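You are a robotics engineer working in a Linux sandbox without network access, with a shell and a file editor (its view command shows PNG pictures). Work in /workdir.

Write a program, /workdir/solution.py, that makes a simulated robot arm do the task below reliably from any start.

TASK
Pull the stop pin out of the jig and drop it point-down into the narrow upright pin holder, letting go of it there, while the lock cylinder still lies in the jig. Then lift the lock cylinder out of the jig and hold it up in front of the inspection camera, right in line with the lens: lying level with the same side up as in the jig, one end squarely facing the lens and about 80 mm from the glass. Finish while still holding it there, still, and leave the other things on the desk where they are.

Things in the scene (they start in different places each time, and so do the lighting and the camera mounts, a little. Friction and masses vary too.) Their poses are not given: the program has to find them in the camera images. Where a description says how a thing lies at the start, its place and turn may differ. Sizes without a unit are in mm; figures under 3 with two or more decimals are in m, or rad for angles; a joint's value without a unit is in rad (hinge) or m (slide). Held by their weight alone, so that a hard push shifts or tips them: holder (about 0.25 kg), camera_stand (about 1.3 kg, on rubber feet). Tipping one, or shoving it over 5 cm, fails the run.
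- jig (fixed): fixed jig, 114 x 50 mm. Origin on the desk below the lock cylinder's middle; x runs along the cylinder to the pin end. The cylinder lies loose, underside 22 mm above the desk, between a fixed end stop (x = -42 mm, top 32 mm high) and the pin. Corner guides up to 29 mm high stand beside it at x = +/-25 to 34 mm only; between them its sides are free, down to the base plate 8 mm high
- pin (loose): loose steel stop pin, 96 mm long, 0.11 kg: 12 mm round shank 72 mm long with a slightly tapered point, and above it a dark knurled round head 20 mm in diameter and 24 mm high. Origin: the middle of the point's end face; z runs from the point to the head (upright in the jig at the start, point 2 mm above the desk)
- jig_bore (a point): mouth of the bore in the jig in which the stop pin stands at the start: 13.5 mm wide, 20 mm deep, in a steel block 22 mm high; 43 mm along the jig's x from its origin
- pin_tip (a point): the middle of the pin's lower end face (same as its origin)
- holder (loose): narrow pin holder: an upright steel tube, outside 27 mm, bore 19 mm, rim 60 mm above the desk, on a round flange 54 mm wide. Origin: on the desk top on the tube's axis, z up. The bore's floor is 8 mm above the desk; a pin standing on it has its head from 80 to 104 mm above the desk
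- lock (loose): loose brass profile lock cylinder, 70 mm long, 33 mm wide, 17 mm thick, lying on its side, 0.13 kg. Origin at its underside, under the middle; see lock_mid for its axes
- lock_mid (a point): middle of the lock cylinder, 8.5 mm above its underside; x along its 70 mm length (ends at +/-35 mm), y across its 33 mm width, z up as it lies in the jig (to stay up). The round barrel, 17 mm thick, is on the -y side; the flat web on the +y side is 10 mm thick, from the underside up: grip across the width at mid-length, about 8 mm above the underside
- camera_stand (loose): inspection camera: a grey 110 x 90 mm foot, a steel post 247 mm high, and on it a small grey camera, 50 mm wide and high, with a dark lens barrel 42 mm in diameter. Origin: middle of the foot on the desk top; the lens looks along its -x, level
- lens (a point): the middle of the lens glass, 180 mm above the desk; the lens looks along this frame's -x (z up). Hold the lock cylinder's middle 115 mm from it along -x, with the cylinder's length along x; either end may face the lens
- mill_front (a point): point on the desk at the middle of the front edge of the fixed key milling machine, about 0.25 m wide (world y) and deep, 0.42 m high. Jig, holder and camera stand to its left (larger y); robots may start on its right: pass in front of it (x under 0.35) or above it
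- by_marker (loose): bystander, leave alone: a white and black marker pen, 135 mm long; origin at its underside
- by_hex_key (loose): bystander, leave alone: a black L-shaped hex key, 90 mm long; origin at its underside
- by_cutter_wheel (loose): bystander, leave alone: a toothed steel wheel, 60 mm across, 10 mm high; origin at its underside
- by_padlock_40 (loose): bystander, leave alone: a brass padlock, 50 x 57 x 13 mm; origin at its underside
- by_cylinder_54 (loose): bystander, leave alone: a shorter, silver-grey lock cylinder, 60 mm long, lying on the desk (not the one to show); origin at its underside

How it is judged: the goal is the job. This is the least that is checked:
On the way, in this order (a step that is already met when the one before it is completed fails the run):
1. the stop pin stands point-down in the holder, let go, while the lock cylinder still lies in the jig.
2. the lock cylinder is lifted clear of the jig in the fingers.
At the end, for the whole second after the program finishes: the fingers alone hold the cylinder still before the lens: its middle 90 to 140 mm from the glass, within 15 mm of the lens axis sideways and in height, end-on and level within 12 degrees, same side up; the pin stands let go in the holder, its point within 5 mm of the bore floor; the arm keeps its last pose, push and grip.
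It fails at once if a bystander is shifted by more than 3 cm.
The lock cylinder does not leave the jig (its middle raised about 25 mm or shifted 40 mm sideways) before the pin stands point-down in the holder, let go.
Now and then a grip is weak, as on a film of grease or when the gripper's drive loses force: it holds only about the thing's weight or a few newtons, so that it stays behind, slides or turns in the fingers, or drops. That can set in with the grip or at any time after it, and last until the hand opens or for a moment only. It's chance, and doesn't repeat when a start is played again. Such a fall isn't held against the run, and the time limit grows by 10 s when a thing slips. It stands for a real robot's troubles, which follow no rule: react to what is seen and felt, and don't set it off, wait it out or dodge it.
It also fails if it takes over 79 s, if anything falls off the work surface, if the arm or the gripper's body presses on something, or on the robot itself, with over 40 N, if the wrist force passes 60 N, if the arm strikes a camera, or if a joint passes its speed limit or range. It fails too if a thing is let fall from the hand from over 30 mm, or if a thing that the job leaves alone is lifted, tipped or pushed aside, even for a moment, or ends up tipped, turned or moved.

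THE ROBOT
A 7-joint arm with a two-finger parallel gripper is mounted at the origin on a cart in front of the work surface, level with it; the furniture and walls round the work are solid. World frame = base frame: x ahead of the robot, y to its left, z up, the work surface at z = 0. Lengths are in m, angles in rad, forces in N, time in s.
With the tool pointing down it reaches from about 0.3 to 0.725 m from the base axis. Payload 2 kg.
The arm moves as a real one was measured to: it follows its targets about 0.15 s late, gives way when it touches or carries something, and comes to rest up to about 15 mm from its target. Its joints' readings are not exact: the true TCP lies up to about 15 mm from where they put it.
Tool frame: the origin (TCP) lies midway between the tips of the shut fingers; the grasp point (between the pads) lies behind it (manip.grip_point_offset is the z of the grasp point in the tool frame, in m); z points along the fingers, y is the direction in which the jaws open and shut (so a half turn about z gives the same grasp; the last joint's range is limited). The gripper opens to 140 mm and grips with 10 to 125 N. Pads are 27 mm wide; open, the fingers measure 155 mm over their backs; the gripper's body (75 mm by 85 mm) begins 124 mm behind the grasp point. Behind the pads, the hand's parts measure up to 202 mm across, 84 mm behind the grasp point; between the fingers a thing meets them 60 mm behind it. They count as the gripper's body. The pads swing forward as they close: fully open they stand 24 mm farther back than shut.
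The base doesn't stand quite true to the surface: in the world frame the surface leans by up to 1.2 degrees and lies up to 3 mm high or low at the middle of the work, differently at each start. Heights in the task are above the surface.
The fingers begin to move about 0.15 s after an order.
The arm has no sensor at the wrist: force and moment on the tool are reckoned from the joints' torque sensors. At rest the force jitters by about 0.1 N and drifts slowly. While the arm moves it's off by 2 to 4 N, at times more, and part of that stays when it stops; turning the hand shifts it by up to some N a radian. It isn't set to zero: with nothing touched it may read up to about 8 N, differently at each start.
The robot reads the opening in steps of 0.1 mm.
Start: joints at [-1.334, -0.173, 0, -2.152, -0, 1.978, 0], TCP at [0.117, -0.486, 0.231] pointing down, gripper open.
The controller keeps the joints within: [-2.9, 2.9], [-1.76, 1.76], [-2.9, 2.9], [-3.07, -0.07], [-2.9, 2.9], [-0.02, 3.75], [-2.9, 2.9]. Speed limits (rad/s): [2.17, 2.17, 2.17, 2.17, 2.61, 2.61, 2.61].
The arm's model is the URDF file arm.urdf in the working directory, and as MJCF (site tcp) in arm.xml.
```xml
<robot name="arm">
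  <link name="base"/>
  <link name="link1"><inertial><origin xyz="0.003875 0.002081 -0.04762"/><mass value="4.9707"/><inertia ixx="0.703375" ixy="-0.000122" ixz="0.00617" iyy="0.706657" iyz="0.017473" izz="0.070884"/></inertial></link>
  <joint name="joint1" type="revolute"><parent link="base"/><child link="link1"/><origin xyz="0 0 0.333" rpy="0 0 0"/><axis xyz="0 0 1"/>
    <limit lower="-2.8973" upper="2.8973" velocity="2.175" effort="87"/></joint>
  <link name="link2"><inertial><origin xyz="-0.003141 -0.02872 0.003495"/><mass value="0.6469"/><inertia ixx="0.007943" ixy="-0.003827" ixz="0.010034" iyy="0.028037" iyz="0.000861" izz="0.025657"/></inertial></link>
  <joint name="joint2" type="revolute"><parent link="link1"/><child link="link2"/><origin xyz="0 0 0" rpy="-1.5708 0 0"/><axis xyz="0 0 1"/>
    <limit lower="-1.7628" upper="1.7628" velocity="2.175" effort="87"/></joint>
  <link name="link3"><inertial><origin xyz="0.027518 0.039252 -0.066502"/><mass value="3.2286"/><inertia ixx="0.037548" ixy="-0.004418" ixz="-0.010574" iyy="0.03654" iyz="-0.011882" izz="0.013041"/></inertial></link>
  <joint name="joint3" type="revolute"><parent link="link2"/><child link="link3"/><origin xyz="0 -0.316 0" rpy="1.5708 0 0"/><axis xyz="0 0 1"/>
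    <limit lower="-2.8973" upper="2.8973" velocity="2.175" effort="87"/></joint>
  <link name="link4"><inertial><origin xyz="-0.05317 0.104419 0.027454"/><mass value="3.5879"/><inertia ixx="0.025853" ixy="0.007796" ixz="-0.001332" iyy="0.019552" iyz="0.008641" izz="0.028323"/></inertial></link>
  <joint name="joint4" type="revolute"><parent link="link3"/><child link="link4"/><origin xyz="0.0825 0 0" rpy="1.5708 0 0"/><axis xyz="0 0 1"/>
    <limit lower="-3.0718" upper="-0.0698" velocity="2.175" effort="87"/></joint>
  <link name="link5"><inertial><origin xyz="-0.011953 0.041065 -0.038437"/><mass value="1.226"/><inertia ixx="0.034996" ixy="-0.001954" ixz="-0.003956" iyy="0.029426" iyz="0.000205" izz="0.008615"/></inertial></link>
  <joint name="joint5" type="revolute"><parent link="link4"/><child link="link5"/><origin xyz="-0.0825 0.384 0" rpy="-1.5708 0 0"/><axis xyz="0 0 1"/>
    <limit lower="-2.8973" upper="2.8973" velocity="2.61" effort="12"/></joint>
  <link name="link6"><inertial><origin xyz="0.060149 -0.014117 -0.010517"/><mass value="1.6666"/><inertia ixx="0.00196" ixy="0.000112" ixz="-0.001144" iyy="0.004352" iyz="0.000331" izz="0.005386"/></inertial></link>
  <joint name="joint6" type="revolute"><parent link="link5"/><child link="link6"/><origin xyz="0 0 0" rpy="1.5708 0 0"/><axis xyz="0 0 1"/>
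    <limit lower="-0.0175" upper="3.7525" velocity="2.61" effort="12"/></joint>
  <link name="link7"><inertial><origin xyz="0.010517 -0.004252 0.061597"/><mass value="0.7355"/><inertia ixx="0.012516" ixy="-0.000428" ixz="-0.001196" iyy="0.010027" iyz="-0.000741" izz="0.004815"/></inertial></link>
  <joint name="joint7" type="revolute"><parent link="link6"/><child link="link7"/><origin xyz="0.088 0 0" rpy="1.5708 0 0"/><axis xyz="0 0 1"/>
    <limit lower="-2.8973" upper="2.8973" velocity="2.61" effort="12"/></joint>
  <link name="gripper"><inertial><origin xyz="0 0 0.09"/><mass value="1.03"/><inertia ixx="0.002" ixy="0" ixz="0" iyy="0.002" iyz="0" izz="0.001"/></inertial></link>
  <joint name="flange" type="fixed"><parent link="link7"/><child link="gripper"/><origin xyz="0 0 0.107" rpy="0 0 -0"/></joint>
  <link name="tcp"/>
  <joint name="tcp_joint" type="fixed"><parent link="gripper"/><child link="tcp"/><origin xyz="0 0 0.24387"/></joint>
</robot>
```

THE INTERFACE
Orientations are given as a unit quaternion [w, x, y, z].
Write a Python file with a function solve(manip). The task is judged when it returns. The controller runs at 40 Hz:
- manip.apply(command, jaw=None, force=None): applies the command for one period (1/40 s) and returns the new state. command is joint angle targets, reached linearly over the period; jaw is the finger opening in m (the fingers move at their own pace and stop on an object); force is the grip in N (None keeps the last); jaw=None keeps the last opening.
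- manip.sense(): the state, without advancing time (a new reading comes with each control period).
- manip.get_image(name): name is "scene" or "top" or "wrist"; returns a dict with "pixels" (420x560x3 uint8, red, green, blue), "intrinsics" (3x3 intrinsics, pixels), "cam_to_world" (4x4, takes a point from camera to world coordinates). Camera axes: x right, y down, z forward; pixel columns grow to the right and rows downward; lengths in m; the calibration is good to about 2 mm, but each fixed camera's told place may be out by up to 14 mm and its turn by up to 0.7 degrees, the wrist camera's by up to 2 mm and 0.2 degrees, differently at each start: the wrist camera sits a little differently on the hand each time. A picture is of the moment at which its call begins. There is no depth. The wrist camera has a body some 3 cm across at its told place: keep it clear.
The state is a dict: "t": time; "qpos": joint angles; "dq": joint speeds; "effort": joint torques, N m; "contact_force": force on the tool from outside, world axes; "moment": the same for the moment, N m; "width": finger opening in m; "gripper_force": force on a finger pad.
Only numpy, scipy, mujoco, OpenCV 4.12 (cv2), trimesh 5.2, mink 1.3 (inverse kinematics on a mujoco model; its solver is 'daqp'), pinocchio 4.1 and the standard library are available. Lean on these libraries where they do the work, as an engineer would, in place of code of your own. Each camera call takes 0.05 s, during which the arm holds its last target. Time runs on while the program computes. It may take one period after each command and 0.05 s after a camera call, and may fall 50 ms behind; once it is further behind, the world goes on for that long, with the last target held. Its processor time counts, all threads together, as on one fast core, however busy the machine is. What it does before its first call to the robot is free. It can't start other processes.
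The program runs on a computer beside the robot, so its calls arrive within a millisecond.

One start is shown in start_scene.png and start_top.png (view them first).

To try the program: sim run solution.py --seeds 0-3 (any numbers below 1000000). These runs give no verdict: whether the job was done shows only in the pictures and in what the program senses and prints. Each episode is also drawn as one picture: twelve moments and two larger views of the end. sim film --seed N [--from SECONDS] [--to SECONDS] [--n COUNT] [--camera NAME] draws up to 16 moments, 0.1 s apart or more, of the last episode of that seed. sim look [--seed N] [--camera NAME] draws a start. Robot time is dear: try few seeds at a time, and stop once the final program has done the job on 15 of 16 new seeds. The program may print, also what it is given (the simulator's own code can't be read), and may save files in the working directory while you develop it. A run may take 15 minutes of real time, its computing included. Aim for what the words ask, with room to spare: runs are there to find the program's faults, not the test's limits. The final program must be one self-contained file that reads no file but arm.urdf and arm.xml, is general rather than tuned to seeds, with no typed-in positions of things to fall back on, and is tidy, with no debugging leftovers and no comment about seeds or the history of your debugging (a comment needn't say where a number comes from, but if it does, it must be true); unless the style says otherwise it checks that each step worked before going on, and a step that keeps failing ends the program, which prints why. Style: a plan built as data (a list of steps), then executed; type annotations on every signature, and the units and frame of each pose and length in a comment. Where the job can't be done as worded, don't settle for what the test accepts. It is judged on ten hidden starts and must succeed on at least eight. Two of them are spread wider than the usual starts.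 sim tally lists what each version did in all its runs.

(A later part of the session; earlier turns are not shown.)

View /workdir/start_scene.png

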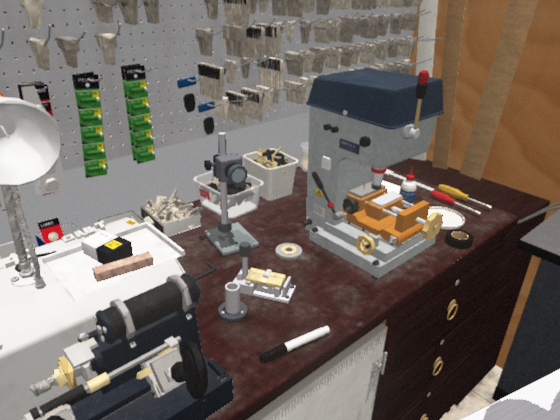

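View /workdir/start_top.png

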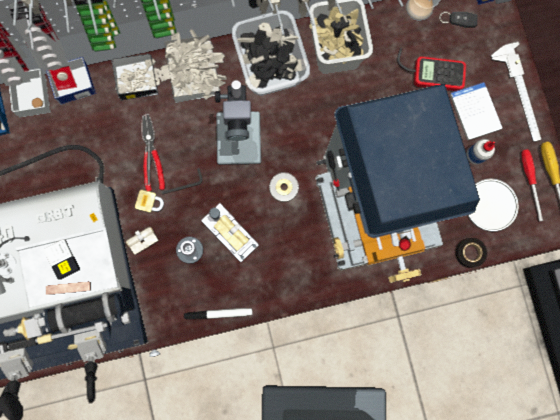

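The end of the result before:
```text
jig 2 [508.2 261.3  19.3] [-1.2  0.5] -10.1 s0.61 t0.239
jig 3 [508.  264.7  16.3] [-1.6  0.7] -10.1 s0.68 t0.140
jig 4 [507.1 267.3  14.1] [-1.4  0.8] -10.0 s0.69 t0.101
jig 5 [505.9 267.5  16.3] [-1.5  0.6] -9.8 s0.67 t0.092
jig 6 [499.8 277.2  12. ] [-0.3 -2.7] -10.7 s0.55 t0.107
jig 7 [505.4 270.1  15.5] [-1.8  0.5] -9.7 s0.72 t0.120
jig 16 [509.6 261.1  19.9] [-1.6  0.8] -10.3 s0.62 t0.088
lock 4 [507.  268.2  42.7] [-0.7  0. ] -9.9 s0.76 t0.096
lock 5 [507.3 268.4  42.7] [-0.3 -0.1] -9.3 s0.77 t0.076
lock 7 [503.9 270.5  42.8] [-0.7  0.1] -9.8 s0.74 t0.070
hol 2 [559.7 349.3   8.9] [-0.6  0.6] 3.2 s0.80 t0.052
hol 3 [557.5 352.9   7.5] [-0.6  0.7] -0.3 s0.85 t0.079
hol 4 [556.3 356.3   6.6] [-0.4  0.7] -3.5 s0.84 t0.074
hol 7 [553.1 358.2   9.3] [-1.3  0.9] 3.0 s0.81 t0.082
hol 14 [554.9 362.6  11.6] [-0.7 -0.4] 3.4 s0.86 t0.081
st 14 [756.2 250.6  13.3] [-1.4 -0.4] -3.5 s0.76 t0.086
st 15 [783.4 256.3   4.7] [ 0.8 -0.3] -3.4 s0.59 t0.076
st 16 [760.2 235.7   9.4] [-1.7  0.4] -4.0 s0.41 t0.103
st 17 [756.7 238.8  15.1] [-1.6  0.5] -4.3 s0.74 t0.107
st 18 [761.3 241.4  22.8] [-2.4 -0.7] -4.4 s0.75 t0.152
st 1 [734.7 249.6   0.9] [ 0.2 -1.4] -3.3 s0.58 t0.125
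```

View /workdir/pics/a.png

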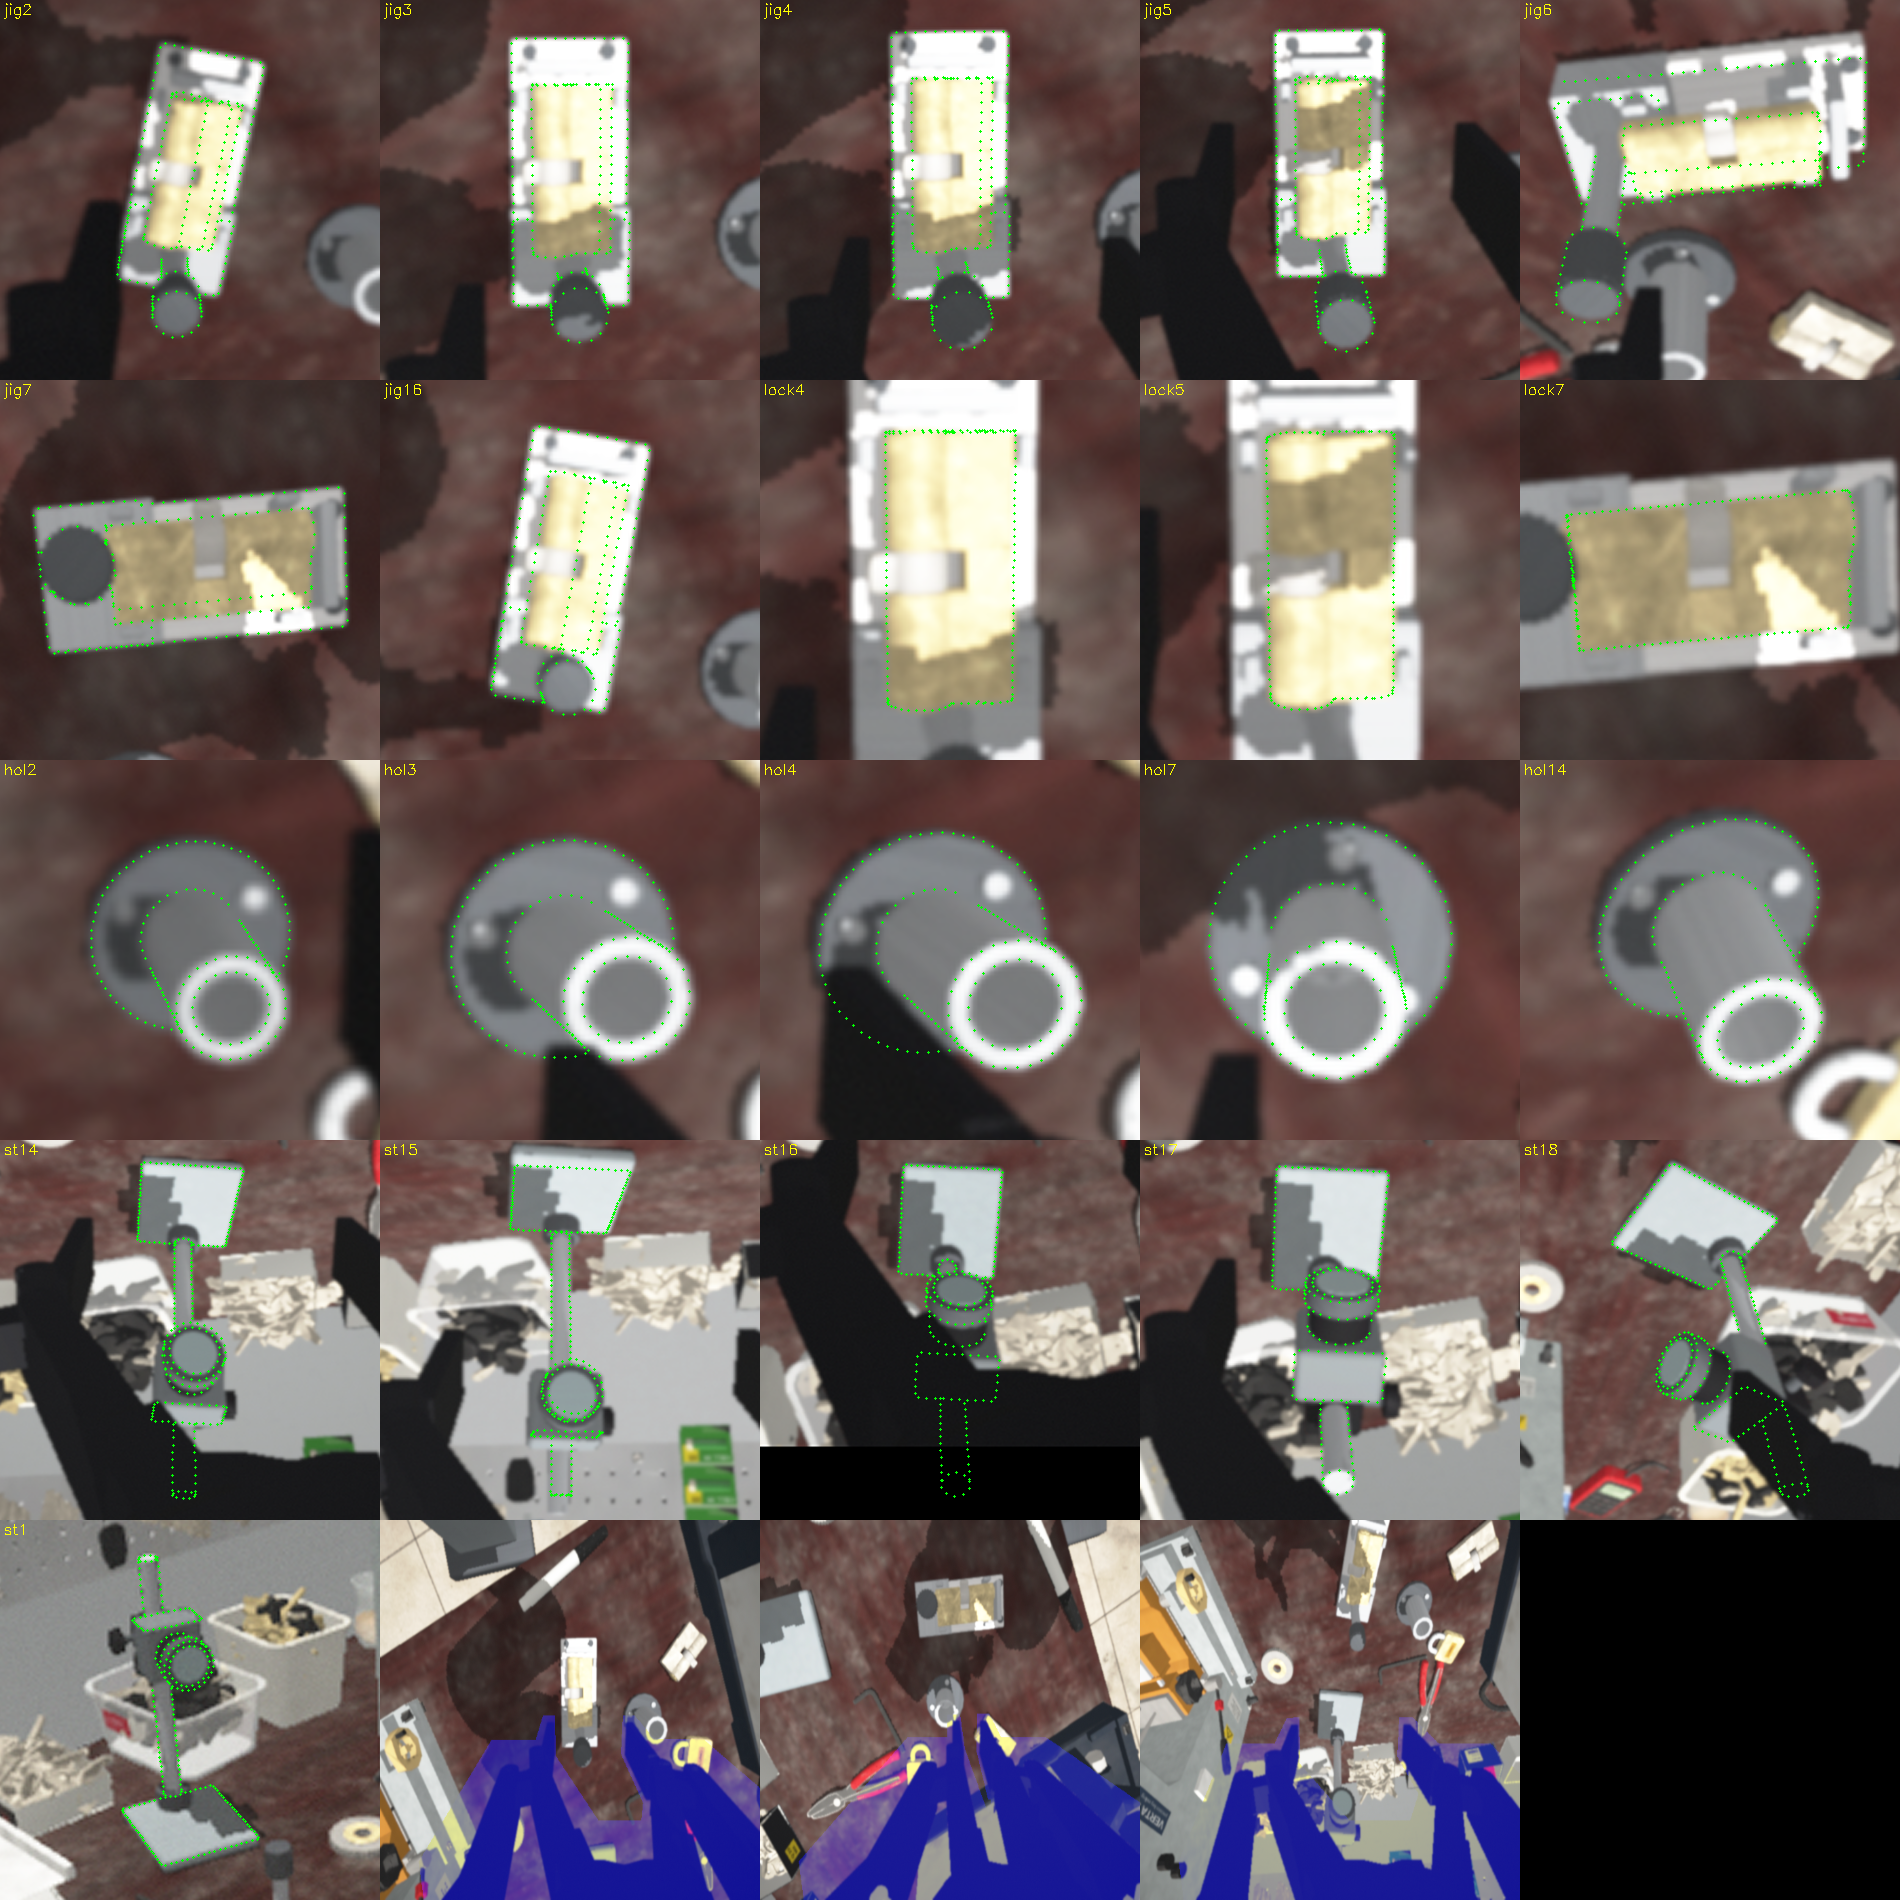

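```bash
cd /workdir; python -c "
import pickle,cv2,numpy as np
log,ims=pickle.load(open('data/p2.pkl','rb'))
a=cv2.resize(ims[0]['pixels'][60:285,320:520,::-1],None,fx=4,fy=4,interpolation=cv2.INTER_CUBIC)
b=cv2.resize(ims[1]['pixels'][40:265,250:450,::-1],None,fx=4,fy=4,interpolation=cv2.INTER_CUBIC)
cv2.imwrite('pics/a.png',np.hstack([a,b]))"
```

View /workdir/pics/a.png

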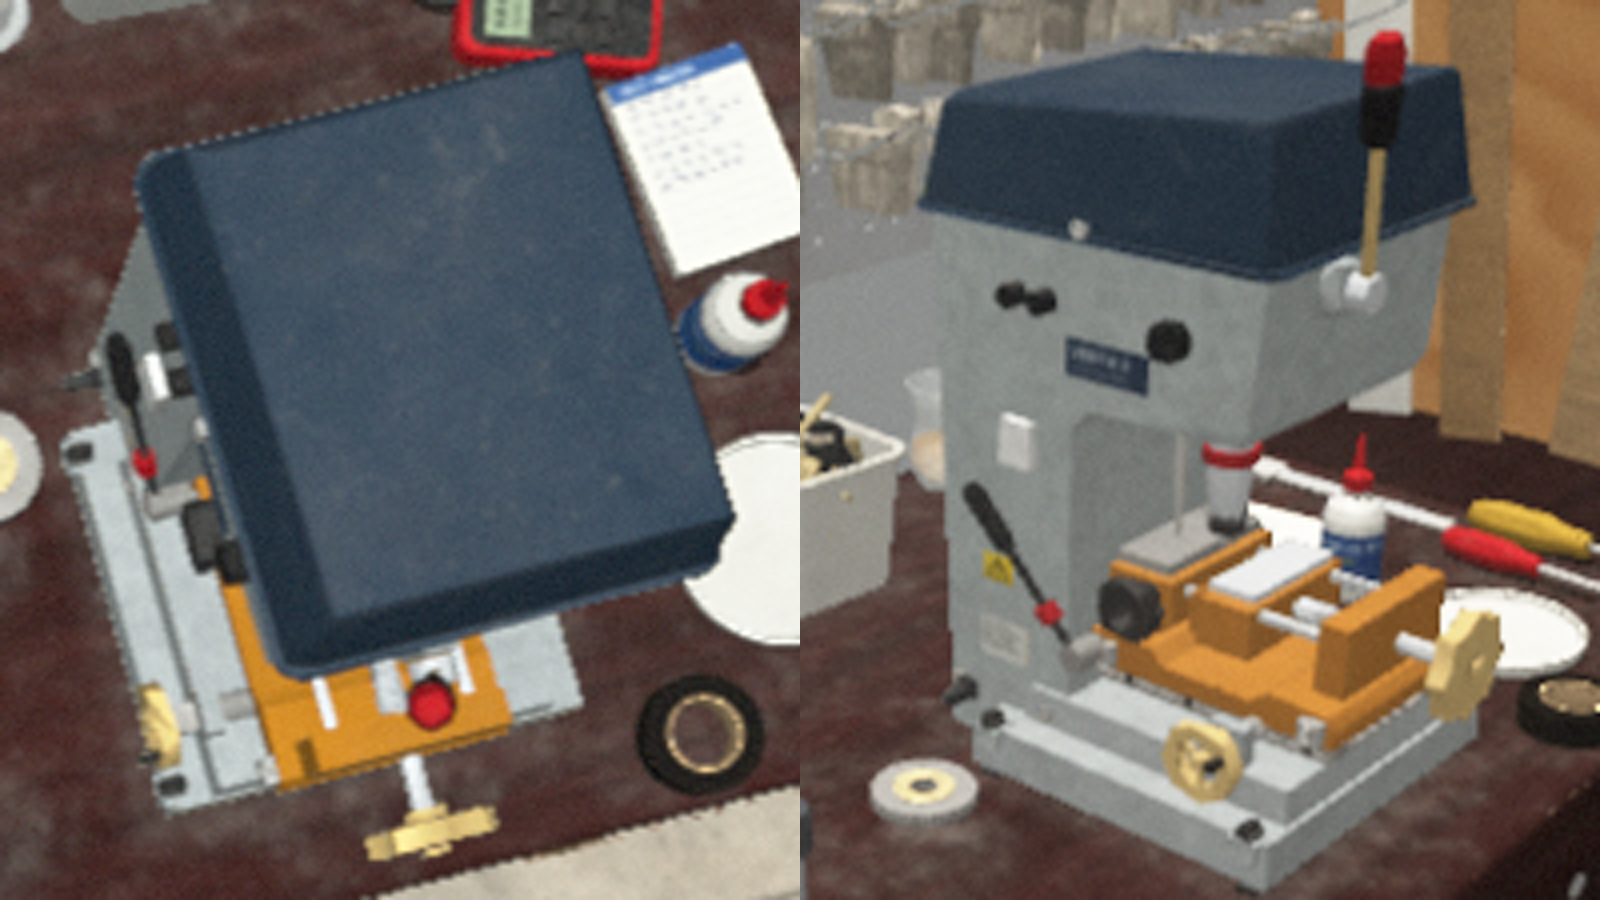

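```bash
cd /workdir; cat > dev/t3.py <<'E'
import sys,pickle,glob,time;sys.path.insert(0,'dev')
from a_vision import *;from viz import *
np.set_printoptions(precision=1,suppress=True)
log,ims=pickle.load(open('data/p2.pkl','rb'))
def tri(a,b):
    a=np.array(a)/4+[319.6,59.6];b=(np.array(b)-[800,0])/4+[249.6,39.6]
    P=[i['intrinsics']@np.linalg.inv(i['cam_to_world'])[:3] for i in ims[:2]];X=cv2.triangulatePoints(*P,a,b)[:,0];return X[:3]/X[3]*1000
for n,a,b in [('lipFL',(280,682),(1268,282)),('lipBL',(130,165),(918,206)),('lipFR',(722,568),(1477,203)),('topFL',(333,615),(1272,125)),('topBL',(185,150),(947,97)),('topBR',(582,50),(1140,48)),('topFR',(735,515),(1460,68)),('baseFL',(165,812),(1263,855)),('baseBL',(62,437),(972,727)),('lever',(118,345),(972,492)),('knob',(222,565),(1165,343)),('red',(432,705),(1385,40)),('wheel',(150,725),(1198,762)),('front',(432,835),(1465,665))]: print(n,tri(a,b))
E
python dev/t3.py
```

```text
lipFL [506.5  27.9 306.4]
lipBL [720.3  82.1 304.9]
lipFR [ 552.5 -151.4  301. ]
topFL [524.7  16.8 370.1]
topBL [710.5  67.  359.2]
topBR [751.5 -89.4 356.5]
topFR [ 562.6 -136.9  367.6]
baseFL [471.3  41.5  23.3]
baseBL [662.2  89.6  22. ]
lever [679.2  74.5 156.6]
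knob [559.4  43.9 267.1]
red [486.9 -10.9 407.5]
wheel [511.4  52.3  61.8]
front [455.6 -73.  102.6]
```

```bash
cd /workdir; cat > dev/probe3.py <<'E'
import pickle, time
def solve(manip):
    d={n:manip.get_image(n) for n in ("scene","top","wrist")};d['s']=manip.sense()
    f='data/probe_%d.pkl'%int(time.time()*1000);pickle.dump(d,open(f,'wb'));print(f)
E
sim run dev/probe3.py --seeds 12-35 | grep -E "^seed|data/" | paste - - | awk '{sub(":","",$2); print "mv "$NF" data/start_"$2".pkl"}' | sh; ls data | head -50 | tr '\n' ' '
cat > dev/t4.py <<'E'
import sys,pickle,glob,time;sys.path.insert(0,'dev')
from a_vision import *;from viz import *
np.set_printoptions(precision=3,suppress=True)
MILL=Shape([Box((-112,-93,300),(108,93,305)),Box((-96,-80,305),(96,80,365))],.008)
I=[]
for f in sorted(glob.glob('data/probe*'))+sorted(glob.glob('data/start*')):
    im=pickle.load(open(f,'rb'))['top'];V=View(im);out='';B=[]
    for sh,xs,ys,yaws in ((JIG_WITH_PIN,np.arange(.35,.7,.1),np.arange(.05,.5,.1),np.arange(-1.5,1.51,.15)),(HOLDER,np.arange(.3,.75,.05),np.arange(.05,.55,.05),[0]),(STAND,np.arange(.55,.9,.1),np.arange(.05,.6,.1),np.arange(-.9,.91,.15)),(MILL,np.arange(.5,.8,.1),np.arange(-.15,.1,.1),np.arange(-.6,.61,.05))):
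        sl=sorted((V.slide(sh,pose((x,y,0),a),27) for x in xs for y in ys for a in yaws),key=lambda m:-m.score)
        b=max([V.fit(sh,V.slide(sh,m.pose,6).pose,loose(.01,1e-4,.01,.1)) for m in sl[:6]],key=lambda m:m.score);B.append(b.pose)
        out+='%s %5.2f s%.2f | '%(b.pose[:2,3],heading(b.pose[:,0]),b.score)
    Mi=np.linalg.inv(B[3]);c=lambda p:(carry(Mi,p)[1]-.093)*1000
    print(f[-8:-4],out,'jig %.0f prot %.0f show %.0f look %.0f'%(c(B[0][:3,3]),c(carry(B[0],(.06,-.075,0))),c(carry(B[2],(-.155,0,0))),c(carry(B[2],(-.1,0,0)))),'pin-lens',carry(np.linalg.inv(B[2])@B[0],(.043,0,0))[:2]+[.04,0]);I.append(crop(im,V,[(MILL,B[3])],400))
sheet(I[:4],4)
E
OMP_NUM_THREADS=1 python dev/t4.py
```

View /workdir/pics/a.png

```text
P.npy p2.pkl probe_1799215060076.pkl probe_1799215062946.pkl probe_1799215065071.pkl probe_1799215065626.pkl probe_1799215073230.pkl probe_1799215076975.pkl probe_1799215077545.pkl probe_1799215078560.pkl probe_1799215085618.pkl probe_1799215089446.pkl probe_1799215090537.pkl probe_1799215091118.pkl start_12.pkl start_13.pkl start_14.pkl start_15.pkl start_16.pkl start_17.pkl start_18.pkl start_19.pkl start_20.pkl start_21.pkl start_22.pkl start_23.pkl start_24.pkl start_25.pkl start_26.pkl start_27.pkl start_28.pkl start_29.pkl start_30.pkl start_31.pkl start_32.pkl start_33.pkl start_34.pkl start_35.pkl 0076 [0.504 0.277] -0.17 s0.64 | [0.551 0.365] -0.00 s0.87 | [0.753 0.255] -0.06 s0.72 | [ 0.64  -0.027]  0.26 s0.75 |  jig 236 prot 143 show 198 look 181 pin-lens [-0.168  0.003]
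2946 [0.481 0.141]  0.27 s0.69 | [0.47  0.326] -0.01 s0.84 | [0.682 0.198] -0.14 s0.70 | [0.623 0.003]  0.27 s0.72 |  jig 78 prot 3 show 141 look 119 pin-lens [-0.111 -0.068]
5071 [0.513 0.215]  0.37 s0.70 | [0.514 0.32 ]  0.00 s0.85 | [0.747 0.169] -0.12 s0.68 | [ 0.633 -0.032]  0.27 s0.79 |  jig 177 prot 108 show 129 look 108 pin-lens [-0.161  0.038]
5626 [0.543 0.233] -0.57 s0.61 | [0.439 0.396] -0.00 s0.79 | [0.756 0.224] -0.19 s0.72 | [ 0.643 -0.021]  0.27 s0.76 |  jig 179 prot 84 show 182 look 157 pin-lens [-0.132 -0.047]
3230 [0.525 0.282] -0.41 s0.64 | [0.428 0.369] -0.00 s0.83 | [0.736 0.251]  0.06 s0.74 | [ 0.623 -0.009]  0.26 s0.74 |  jig 214 prot 118 show 160 look 149 pin-lens [-0.13   0.024]
6975 [0.513 0.186] -0.56 s0.70 | [0.483 0.367] -0.00 s0.83 | [0.75  0.241] -0.28 s0.73 | [ 0.629 -0.014]  0.27 s0.71 |  jig 130 prot 35 show 201 look 173 pin-lens [-0.132 -0.13 ]
7545 [0.476 0.255] -0.13 s0.64 | [0.436 0.354] -0.00 s0.84 | [0.707 0.245] -0.03 s0.74 | [ 0.638 -0.027]  0.28 s0.78 |  jig 223 prot 130 show 197 look 180 pin-lens [-0.148 -0.001]
8560 [0.48  0.176] -0.20 s0.69 | [0.464 0.322] -0.00 s0.81 | [0.751 0.18 ]  0.30 s0.69 | [ 0.639 -0.019]  0.28 s0.78 |  jig 138 prot 44 show 64 look 65 pin-lens [-0.183  0.055]
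5618 [0.49  0.282]  0.16 s0.69 | [0.404 0.367]  0.00 s0.85 | [0.739 0.2  ]  0.09 s0.72 | [ 0.635 -0.029]  0.27 s0.79 |  jig 245 prot 164 show 128 look 118 pin-lens [-0.157  0.107]
9446 [0.541 0.189] -0.05 s0.64 | [0.434 0.359] -0.00 s0.84 | [0.693 0.254]  0.14 s0.69 | [ 0.647 -0.015]  0.27 s0.79 |  jig 132 prot 42 show 174 look 167 pin-lens [-0.078 -0.051]
0537 [0.562 0.269]  0.03 s0.71 | [0.467 0.357] -0.00 s0.87 | [0.745 0.236]  0.24 s0.69 | [ 0.632 -0.012]  0.27 s0.74 |  jig 196 prot 109 show 119 look 118 pin-lens [-0.088  0.068]
1118 [0.431 0.16 ] -0.38 s0.72 | [0.471 0.316]  0.00 s0.81 | [0.767 0.137]  0.03 s0.71 | [ 0.613 -0.02 ]  0.27 s0.74 |  jig 130 prot 34 show 54 look 41 pin-lens [-0.256  0.016]
t_12 [0.516 0.23 ] -0.65 s0.65 | [0.465 0.383]  0.00 s0.87 | [0.774 0.185] -0.20 s0.72 | [ 0.633 -0.009]  0.27 s0.77 |  jig 168 prot 75 show 127 look 102 pin-lens [-0.183 -0.026]
t_13 [0.493 0.127]  0.02 s0.72 | [0.46 0.27]  0.00 s0.91 | [0.744 0.18 ] -0.00 s0.69 | [ 0.647 -0.013]  0.27 s0.79 |  jig 82 prot -5 show 109 look 94 pin-lens [-0.168 -0.053]
t_14 [0.557 0.153]  0.31 s0.70 | [0.502 0.26 ]  0.00 s0.87 | [0.746 0.255] -0.11 s0.69 | [ 0.635 -0.006]  0.28 s0.77 |  jig 81 prot 8 show 187 look 166 pin-lens [-0.096 -0.106]
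t_15 [0.464 0.138] -0.33 s0.69 | [0.539 0.358] -0.00 s0.88 | [0.739 0.234]  0.27 s0.74 | [ 0.633 -0.011]  0.28 s0.75 |  jig 97 prot 1 show 115 look 115 pin-lens [-0.216 -0.044]
t_16 [0.478 0.241]  0.15 s0.67 | [0.41  0.364] -0.01 s0.83 | [0.73 0.23] -0.14 s0.72 | [ 0.628 -0.035]  0.27 s0.79 |  jig 213 prot 131 show 196 look 174 pin-lens [-0.17  -0.011]
t_17 [0.537 0.184] -0.02 s0.68 | [0.448 0.288] -0.00 s0.84 | [0.734 0.275] -0.19 s0.71 | [ 0.617 -0.008]  0.27 s0.74 |  jig 113 prot 24 show 217 look 193 pin-lens [-0.093 -0.12 ]
t_18 [0.501 0.193] -0.52 s0.70 | [0.605 0.294]  0.00 s0.79 | [0.776 0.212]  0.08 s0.69 | [ 0.635 -0.004]  0.27 s0.68 |  jig 133 prot 38 show 106 look 96 pin-lens [-0.2   -0.021]
t_19 [0.506 0.348]  0.13 s0.66 | [0.523 0.268] -0.00 s0.82 | [0.776 0.178]  0.25 s0.72 | [ 0.643 -0.   ]  0.28 s0.74 |  jig 280 prot 197 show 46 look 44 pin-lens [-0.137  0.227]
t_20 [0.48  0.271] -0.23 s0.67 | [0.421 0.377]  0.00 s0.87 | [0.738 0.257] -0.23 s0.74 | [ 0.637 -0.045]  0.29 s0.72 |  jig 254 prot 159 show 245 look 218 pin-lens [-0.171 -0.046]
t_21 [0.521 0.173] -0.13 s0.67 | [0.593 0.326] -0.00 s0.85 | [0.781 0.183] -0.10 s0.71 | [ 0.658 -0.025]  0.28 s0.80 |  jig 136 prot 43 show 130 look 110 pin-lens [-0.175 -0.037]
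t_22 [0.501 0.217] -0.20 s0.70 | [0.465 0.389]  0.00 s0.83 | [0.708 0.244]  0.24 s0.77 | [ 0.631 -0.025]  0.27 s0.81 |  jig 175 prot 81 show 150 look 149 pin-lens [-0.128  0.005]
t_23 [0.533 0.264] -0.46 s0.63 | [0.485 0.364]  0.00 s0.87 | [0.783 0.17 ]  0.13 s0.75 | [ 0.631 -0.036]  0.26 s0.73 |  jig 221 prot 126 show 87 look 79 pin-lens [-0.16   0.102]
t_24 [0.478 0.142]  0.19 s0.63 | [0.522 0.301] -0.00 s0.83 | [0.717 0.196] -0.19 s0.72 | [0.624 0.002]  0.28 s0.76 |  jig 82 prot 2 show 139 look 114 pin-lens [-0.144 -0.082]
t_25 [0.508 0.242]  0.17 s0.67 | [0.464 0.363] -0.00 s0.85 | [0.732 0.187] -0.05 s0.70 | [ 0.619 -0.016]  0.28 s0.69 |  jig 185 prot 104 show 120 look 103 pin-lens [-0.145  0.054]
t_26 [0.437 0.139]  0.31 s0.70 | [0.497 0.359]  0.00 s0.88 | [0.673 0.243]  0.24 s0.73 | [ 0.614 -0.009]  0.26 s0.74 |  jig 96 prot 24 show 139 look 138 pin-lens [-0.171 -0.043]
t_27 [0.532 0.261]  0.10 s0.66 | [0.496 0.341]  0.00 s0.85 | [0.758 0.222] -0.03 s0.73 | [ 0.643 -0.026]  0.28 s0.79 |  jig 213 prot 129 show 160 look 144 pin-lens [-0.145  0.038]
t_28 [0.443 0.325]  0.12 s0.63 | [0.564 0.33 ] -0.00 s0.82 | [0.748 0.248] -0.28 s0.67 | [ 0.633 -0.004]  0.28 s0.77 |  jig 276 prot 193 show 200 look 171 pin-lens [-0.235  0.006]
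t_29 [0.449 0.217] -0.21 s0.73 | [0.52 0.33]  0.00 s0.84 | [0.733 0.179]  0.28 s0.69 | [ 0.63  -0.012]  0.28 s0.75 |  jig 177 prot 83 show 62 look 62 pin-lens [-0.185  0.095]
t_30 [0.458 0.261] -0.15 s0.67 | [0.568 0.228]  0.00 s0.83 | [0.755 0.221]  0.24 s0.69 | [ 0.62  -0.019]  0.28 s0.72 |  jig 221 prot 128 show 107 look 105 pin-lens [-0.199  0.093]
t_31 [0.481 0.173]  0.34 s0.66 | [0.45 0.32] -0.00 s0.87 | [0.782 0.175]  0.20 s0.71 | [ 0.648 -0.019]  0.27 s0.78 |  jig 137 prot 67 show 69 look 65 pin-lens [-0.213  0.064]
t_32 [0.528 0.246]  0.12 s0.64 | [0.5   0.352] -0.00 s0.84 | [0.752 0.272] -0.16 s0.74 | [0.637 0.002]  0.27 s0.78 |  jig 172 prot 89 show 201 look 178 pin-lens [-0.135 -0.049]
t_33 [0.513 0.165] -0.26 s0.69 | [0.476 0.34 ] -0.00 s0.87 | [0.778 0.172] -0.04 s0.75 | [ 0.636 -0.022]  0.27 s0.80 |  jig 120 prot 25 show 104 look 87 pin-lens [-0.183 -0.028]
t_34 [0.448 0.223]  0.14 s0.71 | [0.483 0.345] -0.00 s0.82 | [0.774 0.187]  0.26 s0.71 | [ 0.628 -0.031]  0.27 s0.78 |  jig 200 prot 118 show 80 look 79 pin-lens [-0.224  0.112]
t_35 [0.481 0.216]  0.29 s0.64 | [0.585 0.314]  0.00 s0.82 | [0.697 0.232] -0.24 s0.75 | [ 0.633 -0.022]  0.28 s0.77 |  jig 177 prot 103 show 210 look 183 pin-lens [-0.129 -0.045]
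```

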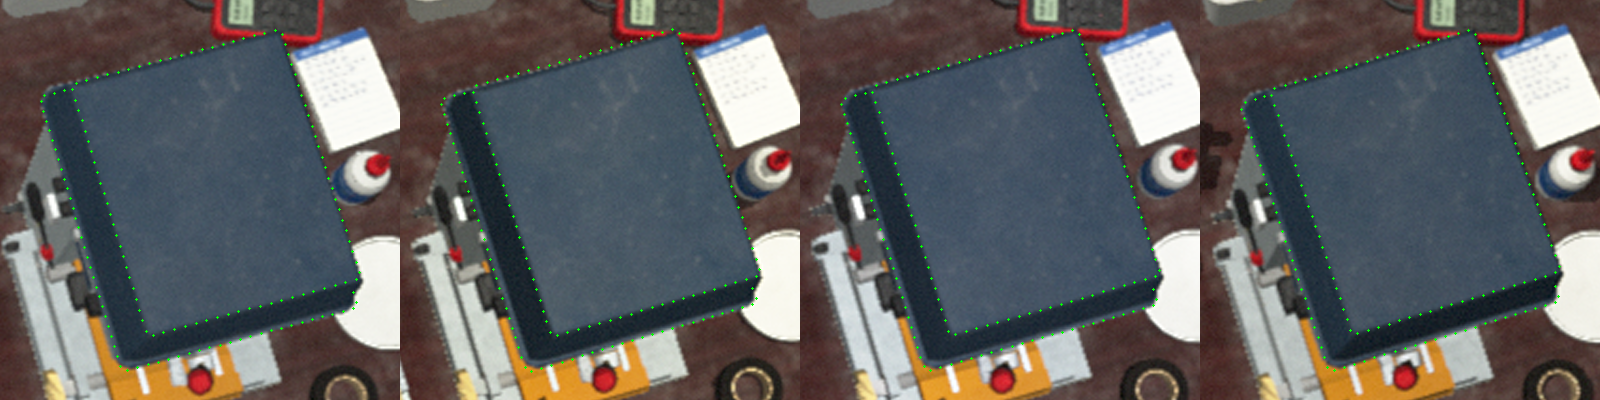

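```bash
cd /workdir; python - <<'E'
s=open('dev/a_vision.py').read()
s=s.replace('''0 to 1


class View''','''0 to 1
    grasp: Array | None = None


class View''').replace("    grasp: Array | None = None","    information: Array = np.zeros((6, 6))  # inverse covariance of shift (m) and turn (rad), world axes")
s=s.replace('''            motion = freedom[:, None, :3] + np.cross(freedom[:, None, 3:], world - at[:3, 3])
''','''            motion = np.eye(6)[:, None, :3] + np.cross(np.eye(6)[:, None, 3:], world - at[:3, 3])
''').replace('''            amounts += np.linalg.solve((jacobian * weights) @ jacobian.T + np.eye(len(amounts)),
                                       jacobian @ (weights * miss) - amounts)
''','''            information = (jacobian * weights) @ jacobian.T
            amounts += np.linalg.solve(freedom @ information @ freedom.T + np.eye(len(amounts)),
                                       freedom @ jacobian @ (weights * miss) - amounts)
''').replace("1e-3 * motion","1e-5 * motion").replace("axis=-1) / 1e-3","axis=-1) / 1e-5").replace("self.score(shape, at))","self.score(shape, at), information)")
s=s.replace('''            weights = merit''','''            if not shape.brass:  # glare pushes an edge towards its darker side
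                sides = self.sample(self.colours, pixels[:, None] + (miss[:, None] + [-2, 2])[..., None] * normals[:, None])
                miss -= self.GLARE * (sides[:, 0, 0] - sides[:, 1, 0]) / 255
            weights = merit''').replace("    BORDER = 64","    GLARE = 0.0  # px, between white and black\n    BORDER = 64")
s=s.replace('''        self._maps: dict''','''        self.free = cv2.erode(self.free | (self.colours[..., 0] > self.BLACK), np.ones((5, 5), np.uint8))
        self._maps: dict''').replace("    BORDER = 64","    BLACK = 34  # brightness that the hand's parts stay under\n    BORDER = 64").replace("of convex bodies that hide what is behind them","of convex bodies within which black is taken for the hand")
open('dev/a_vision.py','w').write(s)
E
cat > dev/t5.py <<'E'
import sys,pickle,glob,time;sys.path.insert(0,'dev')
from a_vision import *;from viz import *
from probe2 import fk
from t2 import fingers
from scipy.optimize import least_squares
np.set_printoptions(precision=1,suppress=True,linewidth=150)
log,ims=pickle.load(open('data/p2.pkl','rb'))
G=[(.504,.277,-.18),(.551,.365,0),(.753,.255,-.06)]
def go(shapes,verbose=0):
  obs=[]
  for o,(sh,ks) in enumerate(zip(shapes,((0,2,3,4,5,6,7,16),(0,2,3,4,7,11,14,16,17),(0,14,16,17,18)))):
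    for k in ks:
        im=ims[k];V=View(im,fingers(fk(im['s']['qpos']),im['s']['width']) if k else ());g=pose((*G[o][:2],.01*(k>0)),G[o][2])
        b=V.find(sh,[g],40,loose(.02,.02,.03,.1));w,U=np.linalg.eigh(b.information);obs.append((o,k,b,(U*np.sqrt(abs(w))).T))
  def res(x,v=0):
    r=[x[:7]/.01,x[7:10]/.001,x[10:13]/.002,x[13:16]/[.002,.012,.012],x[25:28]/.008,x[28:31]/.007]
    desk=pose((.55,.25,x[13]),0,x[14],x[15])@pose((-.55,-.25,0))
    for o,k,b,W in obs:
        C=ims[k]['cam_to_world'];q=ims[k]['s']['qpos']
        Ct=fk(q+x[:7])@np.linalg.inv(fk(q))@C@moved(np.eye(4),x[7:10],x[10:13]) if k else moved(C,x[25:28],x[28:31])
        a=x[16+3*o:19+3*o]+G[o];P=C@np.linalg.inv(Ct)@desk@pose((*a[:2],0),a[2]);e=np.r_[P[:3,3]-b.pose[:3,3],turn_between(b.pose,P)];r.append(W@e)
        if v: print(o,k,e[:3]*1000,np.degrees(e[3:]),'chi %.1f s %.2f'%(np.linalg.norm(W@e),b.score))
    return np.concatenate(r)
  r=least_squares(res,np.zeros(31),x_scale=.01)
  if verbose: res(r.x,1);print(np.sqrt(np.diag(np.linalg.pinv(r.jac.T@r.jac)))*1000)
  print('cost %.0f'%r.cost,r.x[:25]*1000)
if __name__=='__main__':
  for View.GLARE in(0,.25,.5,.75,1): go((JIG_WITH_PIN,HOLDER,STAND),View.GLARE==.5)
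E
OMP_NUM_THREADS=1 python dev/t5.py
```

```text
cost 729 [-15.    9.2  19.3  -5.4  23.4   7.1 -29.   -1.7  -0.6   3.1   6.2   5.8   0.7   1.1   4.4  14.4  -6.7  -0.4  25.7  -7.5  -0.3  47.6  -9.3   2.4
  18.6]
cost 677 [-14.2   6.9  18.5  -6.2  23.5   6.9 -28.8  -1.8  -0.7   2.8   5.7   5.5   0.6   1.9   2.6  14.4  -6.4  -0.5  25.3  -7.2  -0.3  27.   -8.8   2.2
  18.2]
0 0 [ 0.4  0.2 -7.1] [0.  0.8 0.1] chi 2.3 s 0.66
0 2 [ 0.2  0.3 -1.8] [ 0.  -0.2 -0.5] chi 4.3 s 0.61
0 3 [-0.  -0.  -3.1] [ 0.2  0.6 -0.1] chi 5.0 s 0.67
0 4 [ 0.2  0.1 -2. ] [0.2 0.4 0. ] chi 4.5 s 0.69
0 5 [ 0.8  0.2 -2.4] [ 0.1  0.3 -0.1] chi 6.4 s 0.69
0 6 [-0.3 -1.2  0.5] [-0.  -0.2  2.7] chi 19.1 s 0.56
0 7 [-0.2  0.3 -2.3] [ 0.5  0.4 -0.3] chi 9.9 s 0.72
0 16 [-0.   0.5 -5.9] [ 0.2  0.8 -0.2] chi 4.5 s 0.63
1 0 [-2.7 -2.6 33.4] [ 1.2 -1.5  0.8] chi 3.8 s 0.86
1 2 [-2.3 -0.8  6.4] [ 0.4 -0.4 -0.3] chi 2.4 s 0.80
1 3 [-1.7 -1.5  6.8] [ 0.4 -0.4 -0. ] chi 4.0 s 0.84
1 4 [-1.4 -1.7  5.3] [ 0.2 -0.7  0.6] chi 4.6 s 0.85
1 7 [-0.3 -0.8  5.9] [ 1.  -0.   2.2] chi 5.9 s 0.80
1 11 [-1.4 -1.6  6. ] [ 0.3 -0.4  0.6] chi 3.3 s 0.83
1 14 [-1.2 -0.9  3.7] [ 0.3 -0.3 -0.1] chi 6.8 s 0.85
1 16 [-1.5 -2.5 12.2] [ 0.9 -0.6  0. ] chi 4.0 s 0.78
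1 17 [-0.4 -1.9  8.4] [ 0.5 -0.1  0.2] chi 3.8 s 0.86
2 0 [-5.1 -0.5 18.4] [ 0.1 -0.1  0.4] chi 4.8 s 0.72
2 14 [-3.   0.1  2.5] [ 0.3 -0.4 -0.1] chi 8.0 s 0.75
2 16 [-3.6  0.1  4.4] [0.1 0.4 0.3] chi 9.6 s 0.72
2 17 [-2.   0.2 -0.4] [-0.   0.6  0.1] chi 9.0 s 0.73
2 18 [-2.4  0.1  3. ] [-1.3  0.1  0.1] chi 13.6 s 0.75
[ 5.5  2.1  0.8  0.7  0.3  0.4  2.   0.2  0.2  0.2  0.5  0.7  1.9  1.1  1.6  1.   1.6  2.8  5.6  2.   3.  78.2  1.5  4.1  5.6  3.3  3.3  1.6  1.8
  2.4  5.5]
cost 637 [-13.7   4.5  17.6  -7.   23.6   6.8 -28.6  -1.8  -0.9   2.6   5.1   5.3   0.6   2.8   0.7  14.5  -6.   -0.7  24.6  -6.7  -0.4  24.   -8.1   1.8
  17.3]
cost 625 [-13.8   1.7  17.1  -8.2  23.7   6.9 -28.4  -1.9  -1.1   2.4   4.5   5.1   0.5   3.7  -1.2  14.6  -5.5  -1.   23.5  -6.2  -0.6  30.4  -7.5   1.2
  16.7]
cost 648 [-13.4  -0.8  16.3  -9.1  23.9   6.9 -28.4  -1.9  -1.2   2.2   4.1   4.9   0.5   4.5  -3.   14.8  -5.1  -1.1  23.3  -5.7  -0.7  20.7  -6.9   0.9
  16. ]
```

```bash
cd /workdir; cat > dev/t6.py <<'E'
# fit shape dimensions to edges, each view's pose free
import sys,pickle,glob,time;sys.path.insert(0,'dev')
from a_vision import *;from viz import *
from probe2 import fk
from t2 import fingers
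from t5 import G,ims
from multiprocessing import Pool
def jig(p): return Shape([Box((p[0],-25,0),(p[0]+114,25,8)),Box((p[1],-p[3],8),(p[2],p[3],22))]+shifted(LOCK_PARTS[:3],(p[4],0,30.5))+shifted(PIN_PARTS,(43,0,2)),.004)
def hol(p): return Shape([Rod((0,0,0),(0,0,p[0]),p[1]),Rod((0,0,p[0]),(0,0,60),p[2]),Rod((0,0,59),(0,0,60.1),p[3])],.0025)
def st(p): return Shape([Box((-55,-45,0),(55,45,p[0])),Rod((p[1],0,25),(p[1],0,247),p[2]),Box((p[3],-25,155),(p[4],25,205)),Rod((p[3],0,180),(p[5],0,180),p[6]),Rod((p[5],0,180),(p[7],0,180),p[8]),Rod((p[7]+1,0,180),(p[7]-.5,0,180),p[9])],.005)
def job(a):
  o,View.GLARE=a
  mk,p,ks=((jig,[-54,22,60,25,0],(3,4,5,6,7,11)),(hol,[8,27,13.5,9.5],(3,4,7,11,14,15)),(st,[12,38,8,-12,20,-30,18,-40,21,17],(0,14,16,17,18)))[o];p=np.array(p,float)
  Vs=[View(ims[k],fingers(fk(ims[k]['s']['qpos']),ims[k]['s']['width']) if k else ()) for k in ks]
  P=[V.find(mk(p),[pose((*G[o][:2],.01),G[o][2])],40,loose(.02,.02,.03,.1)).pose for V in Vs]
  def c(p):
    sh=mk(p);t=0
    for V,g in zip(Vs,P):
        _,px,n,l=V.outline(sh,V.fit(sh,g,loose(.02,.02,.03,.1)).pose);l=l*V.sample(V.free,px[:,None])[:,0]
        sd=V.sample(V.colours,px[:,None]+np.array([-2,2])[:,None]*n[:,None]);px=px+n*(View.GLARE*(sd[:,0,0]-sd[:,1,0])/255)[:,None]
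        s=np.sqrt(V._squared_slope(sh,px[:,None]+np.array([-1,0,1])[:,None]*n[:,None],n));t+=l@((2*s[:,1]-s[:,0]-s[:,2])/(s.max(1)+10))/l.sum()
    return t
  b=c(p)
  for h in(2,1,1,.5,.5,.25,.25):
    for i in range(len(p)):
      for s in(h,-h):
        q=p.copy();q[i]+=s;v=c(q)
        if v>b:b,p=v,q
  return a,round(b,3),p.tolist()
for r in Pool(4).map(job,[(o,g) for o in range(3) for g in(0,.3,.6)]): print(r)
E
OMP_NUM_THREADS=1 python dev/t6.py
```

```text
((0, 0), np.float64(1.292), [-54.0, 24.25, 59.0, 25.0, 0.0])
((0, 0.3), np.float64(1.307), [-54.25, 21.0, 60.0, 25.0, -0.25])
((0, 0.6), np.float64(1.302), [-54.0, 21.5, 60.0, 25.0, 0.0])
((1, 0), np.float64(1.748), [8.75, 27.0, 13.5, 9.25])
((1, 0.3), np.float64(1.751), [8.75, 27.0, 13.5, 9.5])
((1, 0.6), np.float64(1.755), [8.75, 26.75, 13.25, 9.5])
((2, 0), np.float64(1.264), [11.0, 38.0, 7.75, -11.25, 21.25, -29.0, 18.0, -40.5, 20.75, 16.0])
((2, 0.3), np.float64(1.257), [11.5, 39.0, 7.75, -10.5, 22.0, -28.5, 18.25, -40.0, 20.75, 16.0])
((2, 0.6), np.float64(1.25), [12.0, 39.25, 7.75, -10.5, 22.0, -28.75, 18.25, -40.25, 20.75, 15.75])
```

```bash
cd /workdir; python - <<'E'
s=open('dev/a_vision.py').read()
a=s.index('STAND_PARTS =');b=s.index('\nPIN = ')
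s=s[:a]+'''STAND_PARTS = [Box((-55, -45, 0), (55, 45, 11)), Rod((39, 0, 25), (39, 0, 247), 8),
               Box((-10.5, -25, 155), (22, 25, 205)), Rod((-10.5, 0, 180), (-28.5, 0, 180), 18),
               Rod((-28.5, 0, 180), (-40, 0, 180), 21), Rod((-39, 0, 180), (-40.5, 0, 180), 16)]
'''+s[b:]
s=s.replace("GLARE = 0.0","GLARE = 0.5").replace("(0, 0, 8), 27)","(0, 0, 8), 26.5)")
open('dev/a_vision.py','w').write(s)
s=open('dev/t5.py').read()
s=s.replace("def go(shapes,verbose=0):","""Q=np.array([s['qpos'] for a,s in log]);TT=[s['t'] for a,s in log]
def play(b):
  z=Q[0].copy();o=[]
  for q in Q: z=np.clip(z,q-b,q+b);o.append((q-z)/b)
  return o
PL=play(.004);DIR=[PL[TT.index(i['s']['t'])] for i in ims]
def go(shapes,verbose=0,bl=0,sag=0):""").replace("fk(q+x[:7])","fk(q+x[:7]+bl*x[31:38]*DIR[k]+sag*x[38:45]*ims[k]['s']['effort']/20)").replace("x[28:31]/.007]","x[28:31]/.007,x[31:]/.005]").replace("zeros(31)","zeros(45)").replace("r.x[:25]*1000","r.x[:16]*1000,r.x[31:]*1000")
s=s[:s.index("  for View.GLARE")]+"  for a in((0,0,0),(1,1,0),(0,0,1)): go((JIG_WITH_PIN,HOLDER,STAND),*a)\n"
open('dev/t5.py','w').write(s)
E
OMP_NUM_THREADS=1 python dev/t5.py
```

```text
cost 731 [-13.    0.9  16.9  -9.1  24.3   7.7 -29.1  -1.4  -0.6   2.9   6.1   4.2   0.2   3.5  -2.4  14.5] [-0.  0.  0.  0. -0.  0.  0.  0. -0.  0. -0.  0.  0. -0.]
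0 0 [ 0.7  0.3 -8.3] [0.  0.4 0. ] chi 2.0 s 0.66
0 2 [ 0.6  0.  -1.8] [ 0.  -0.5 -0.6] chi 4.2 s 0.61
0 3 [ 0.3  0.1 -3.3] [ 0.1  0.3 -0.1] chi 4.4 s 0.67
0 4 [ 0.5  0.1 -2.3] [0.1 0.2 0. ] chi 5.7 s 0.69
0 5 [ 0.9  0.1 -3.1] [ 0.1  0.1 -0.1] chi 8.0 s 0.69
0 6 [-0.  -0.7  0.4] [ 0.1 -0.3  2.6] chi 18.3 s 0.56
0 7 [-0.2  0.2 -2.6] [ 0.4  0.3 -0.2] chi 9.4 s 0.72
0 16 [ 0.   0.8 -6. ] [ 0.2  0.6 -0.3] chi 5.4 s 0.63
1 0 [-0.9 -1.1 20. ] [ 1.2 -1.9 -3.1] chi 3.8 s 0.85
1 2 [0.  0.1 1.1] [ 0.4 -0.5 -4.3] chi 1.4 s 0.80
1 3 [-0.3 -0.4  2.7] [ 0.3 -0.7 -3.4] chi 2.1 s 0.84
1 4 [-0.2 -1.3  3.8] [ 0.  -1.4 -3.4] chi 4.1 s 0.85
1 7 [-0.2  0.1  2.1] [ 1.  -0.1 -1.8] chi 4.0 s 0.80
1 11 [-0.3 -0.5  1.1] [ 0.2 -0.5 -3.5] chi 3.9 s 0.82
1 14 [ 0.8  0.3 -0.5] [ 0.1 -0.3 -3.7] chi 3.0 s 0.85
1 16 [-0.3 -0.8  6.9] [ 0.9 -1.  -4. ] chi 3.4 s 0.78
1 17 [ 0.2 -0.2  2.5] [ 0.4 -0.4 -3.8] chi 2.2 s 0.86
2 0 [-5.6 -0.5 19.6] [0.1 0.  0.4] chi 5.5 s 0.73
2 14 [-5.   0.1  3.7] [ 0.2 -0.5 -0. ] chi 10.4 s 0.76
2 16 [-4.9 -0.2  5.8] [0.1 0.3 0.1] chi 10.5 s 0.76
2 17 [-3.3 -0.1  2.4] [0.  0.5 0.1] chi 11.1 s 0.75
2 18 [-4.1  1.8  5.1] [-1.4  0.   0.2] chi 14.4 s 0.76
[ 5.5  2.5  0.9  1.   0.4  0.4  2.1  0.3  0.2  0.3  0.6  0.7  1.9  1.3  1.9  1.2  1.6  2.8  5.6  2.1  3.  74.6  1.5  4.1  5.6  3.4  3.4  1.7  1.8
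  2.5  5.5  0.1  0.1  0.2  0.1  0.1  0.1  0.3  5.   5.   5.   5.   5.   5.   5. ]
cost 658 [-13.7   3.   16.9 -10.2  23.5   9.4 -29.5  -1.7  -0.6   2.9   5.8   4.3   0.3   1.9  -3.   13.3] [ 0.5  0.4 -0.9 -0.1 -0.3 -0.   1.5  0.   0.   0.  -0.  -0.   0.  -0. ]
cost 684 [-15.4 -23.2  16.9 -17.9  25.4  12.2 -32.7  -1.2  -0.3   4.2   6.1   3.4  -0.1   4.1  -3.8  14.7] [ 0.  -0.  -0.   0.   0.  -0.  -0.  -2.  -4.2  0.7 -6.6 -8.6 -2.2  6.6]
```

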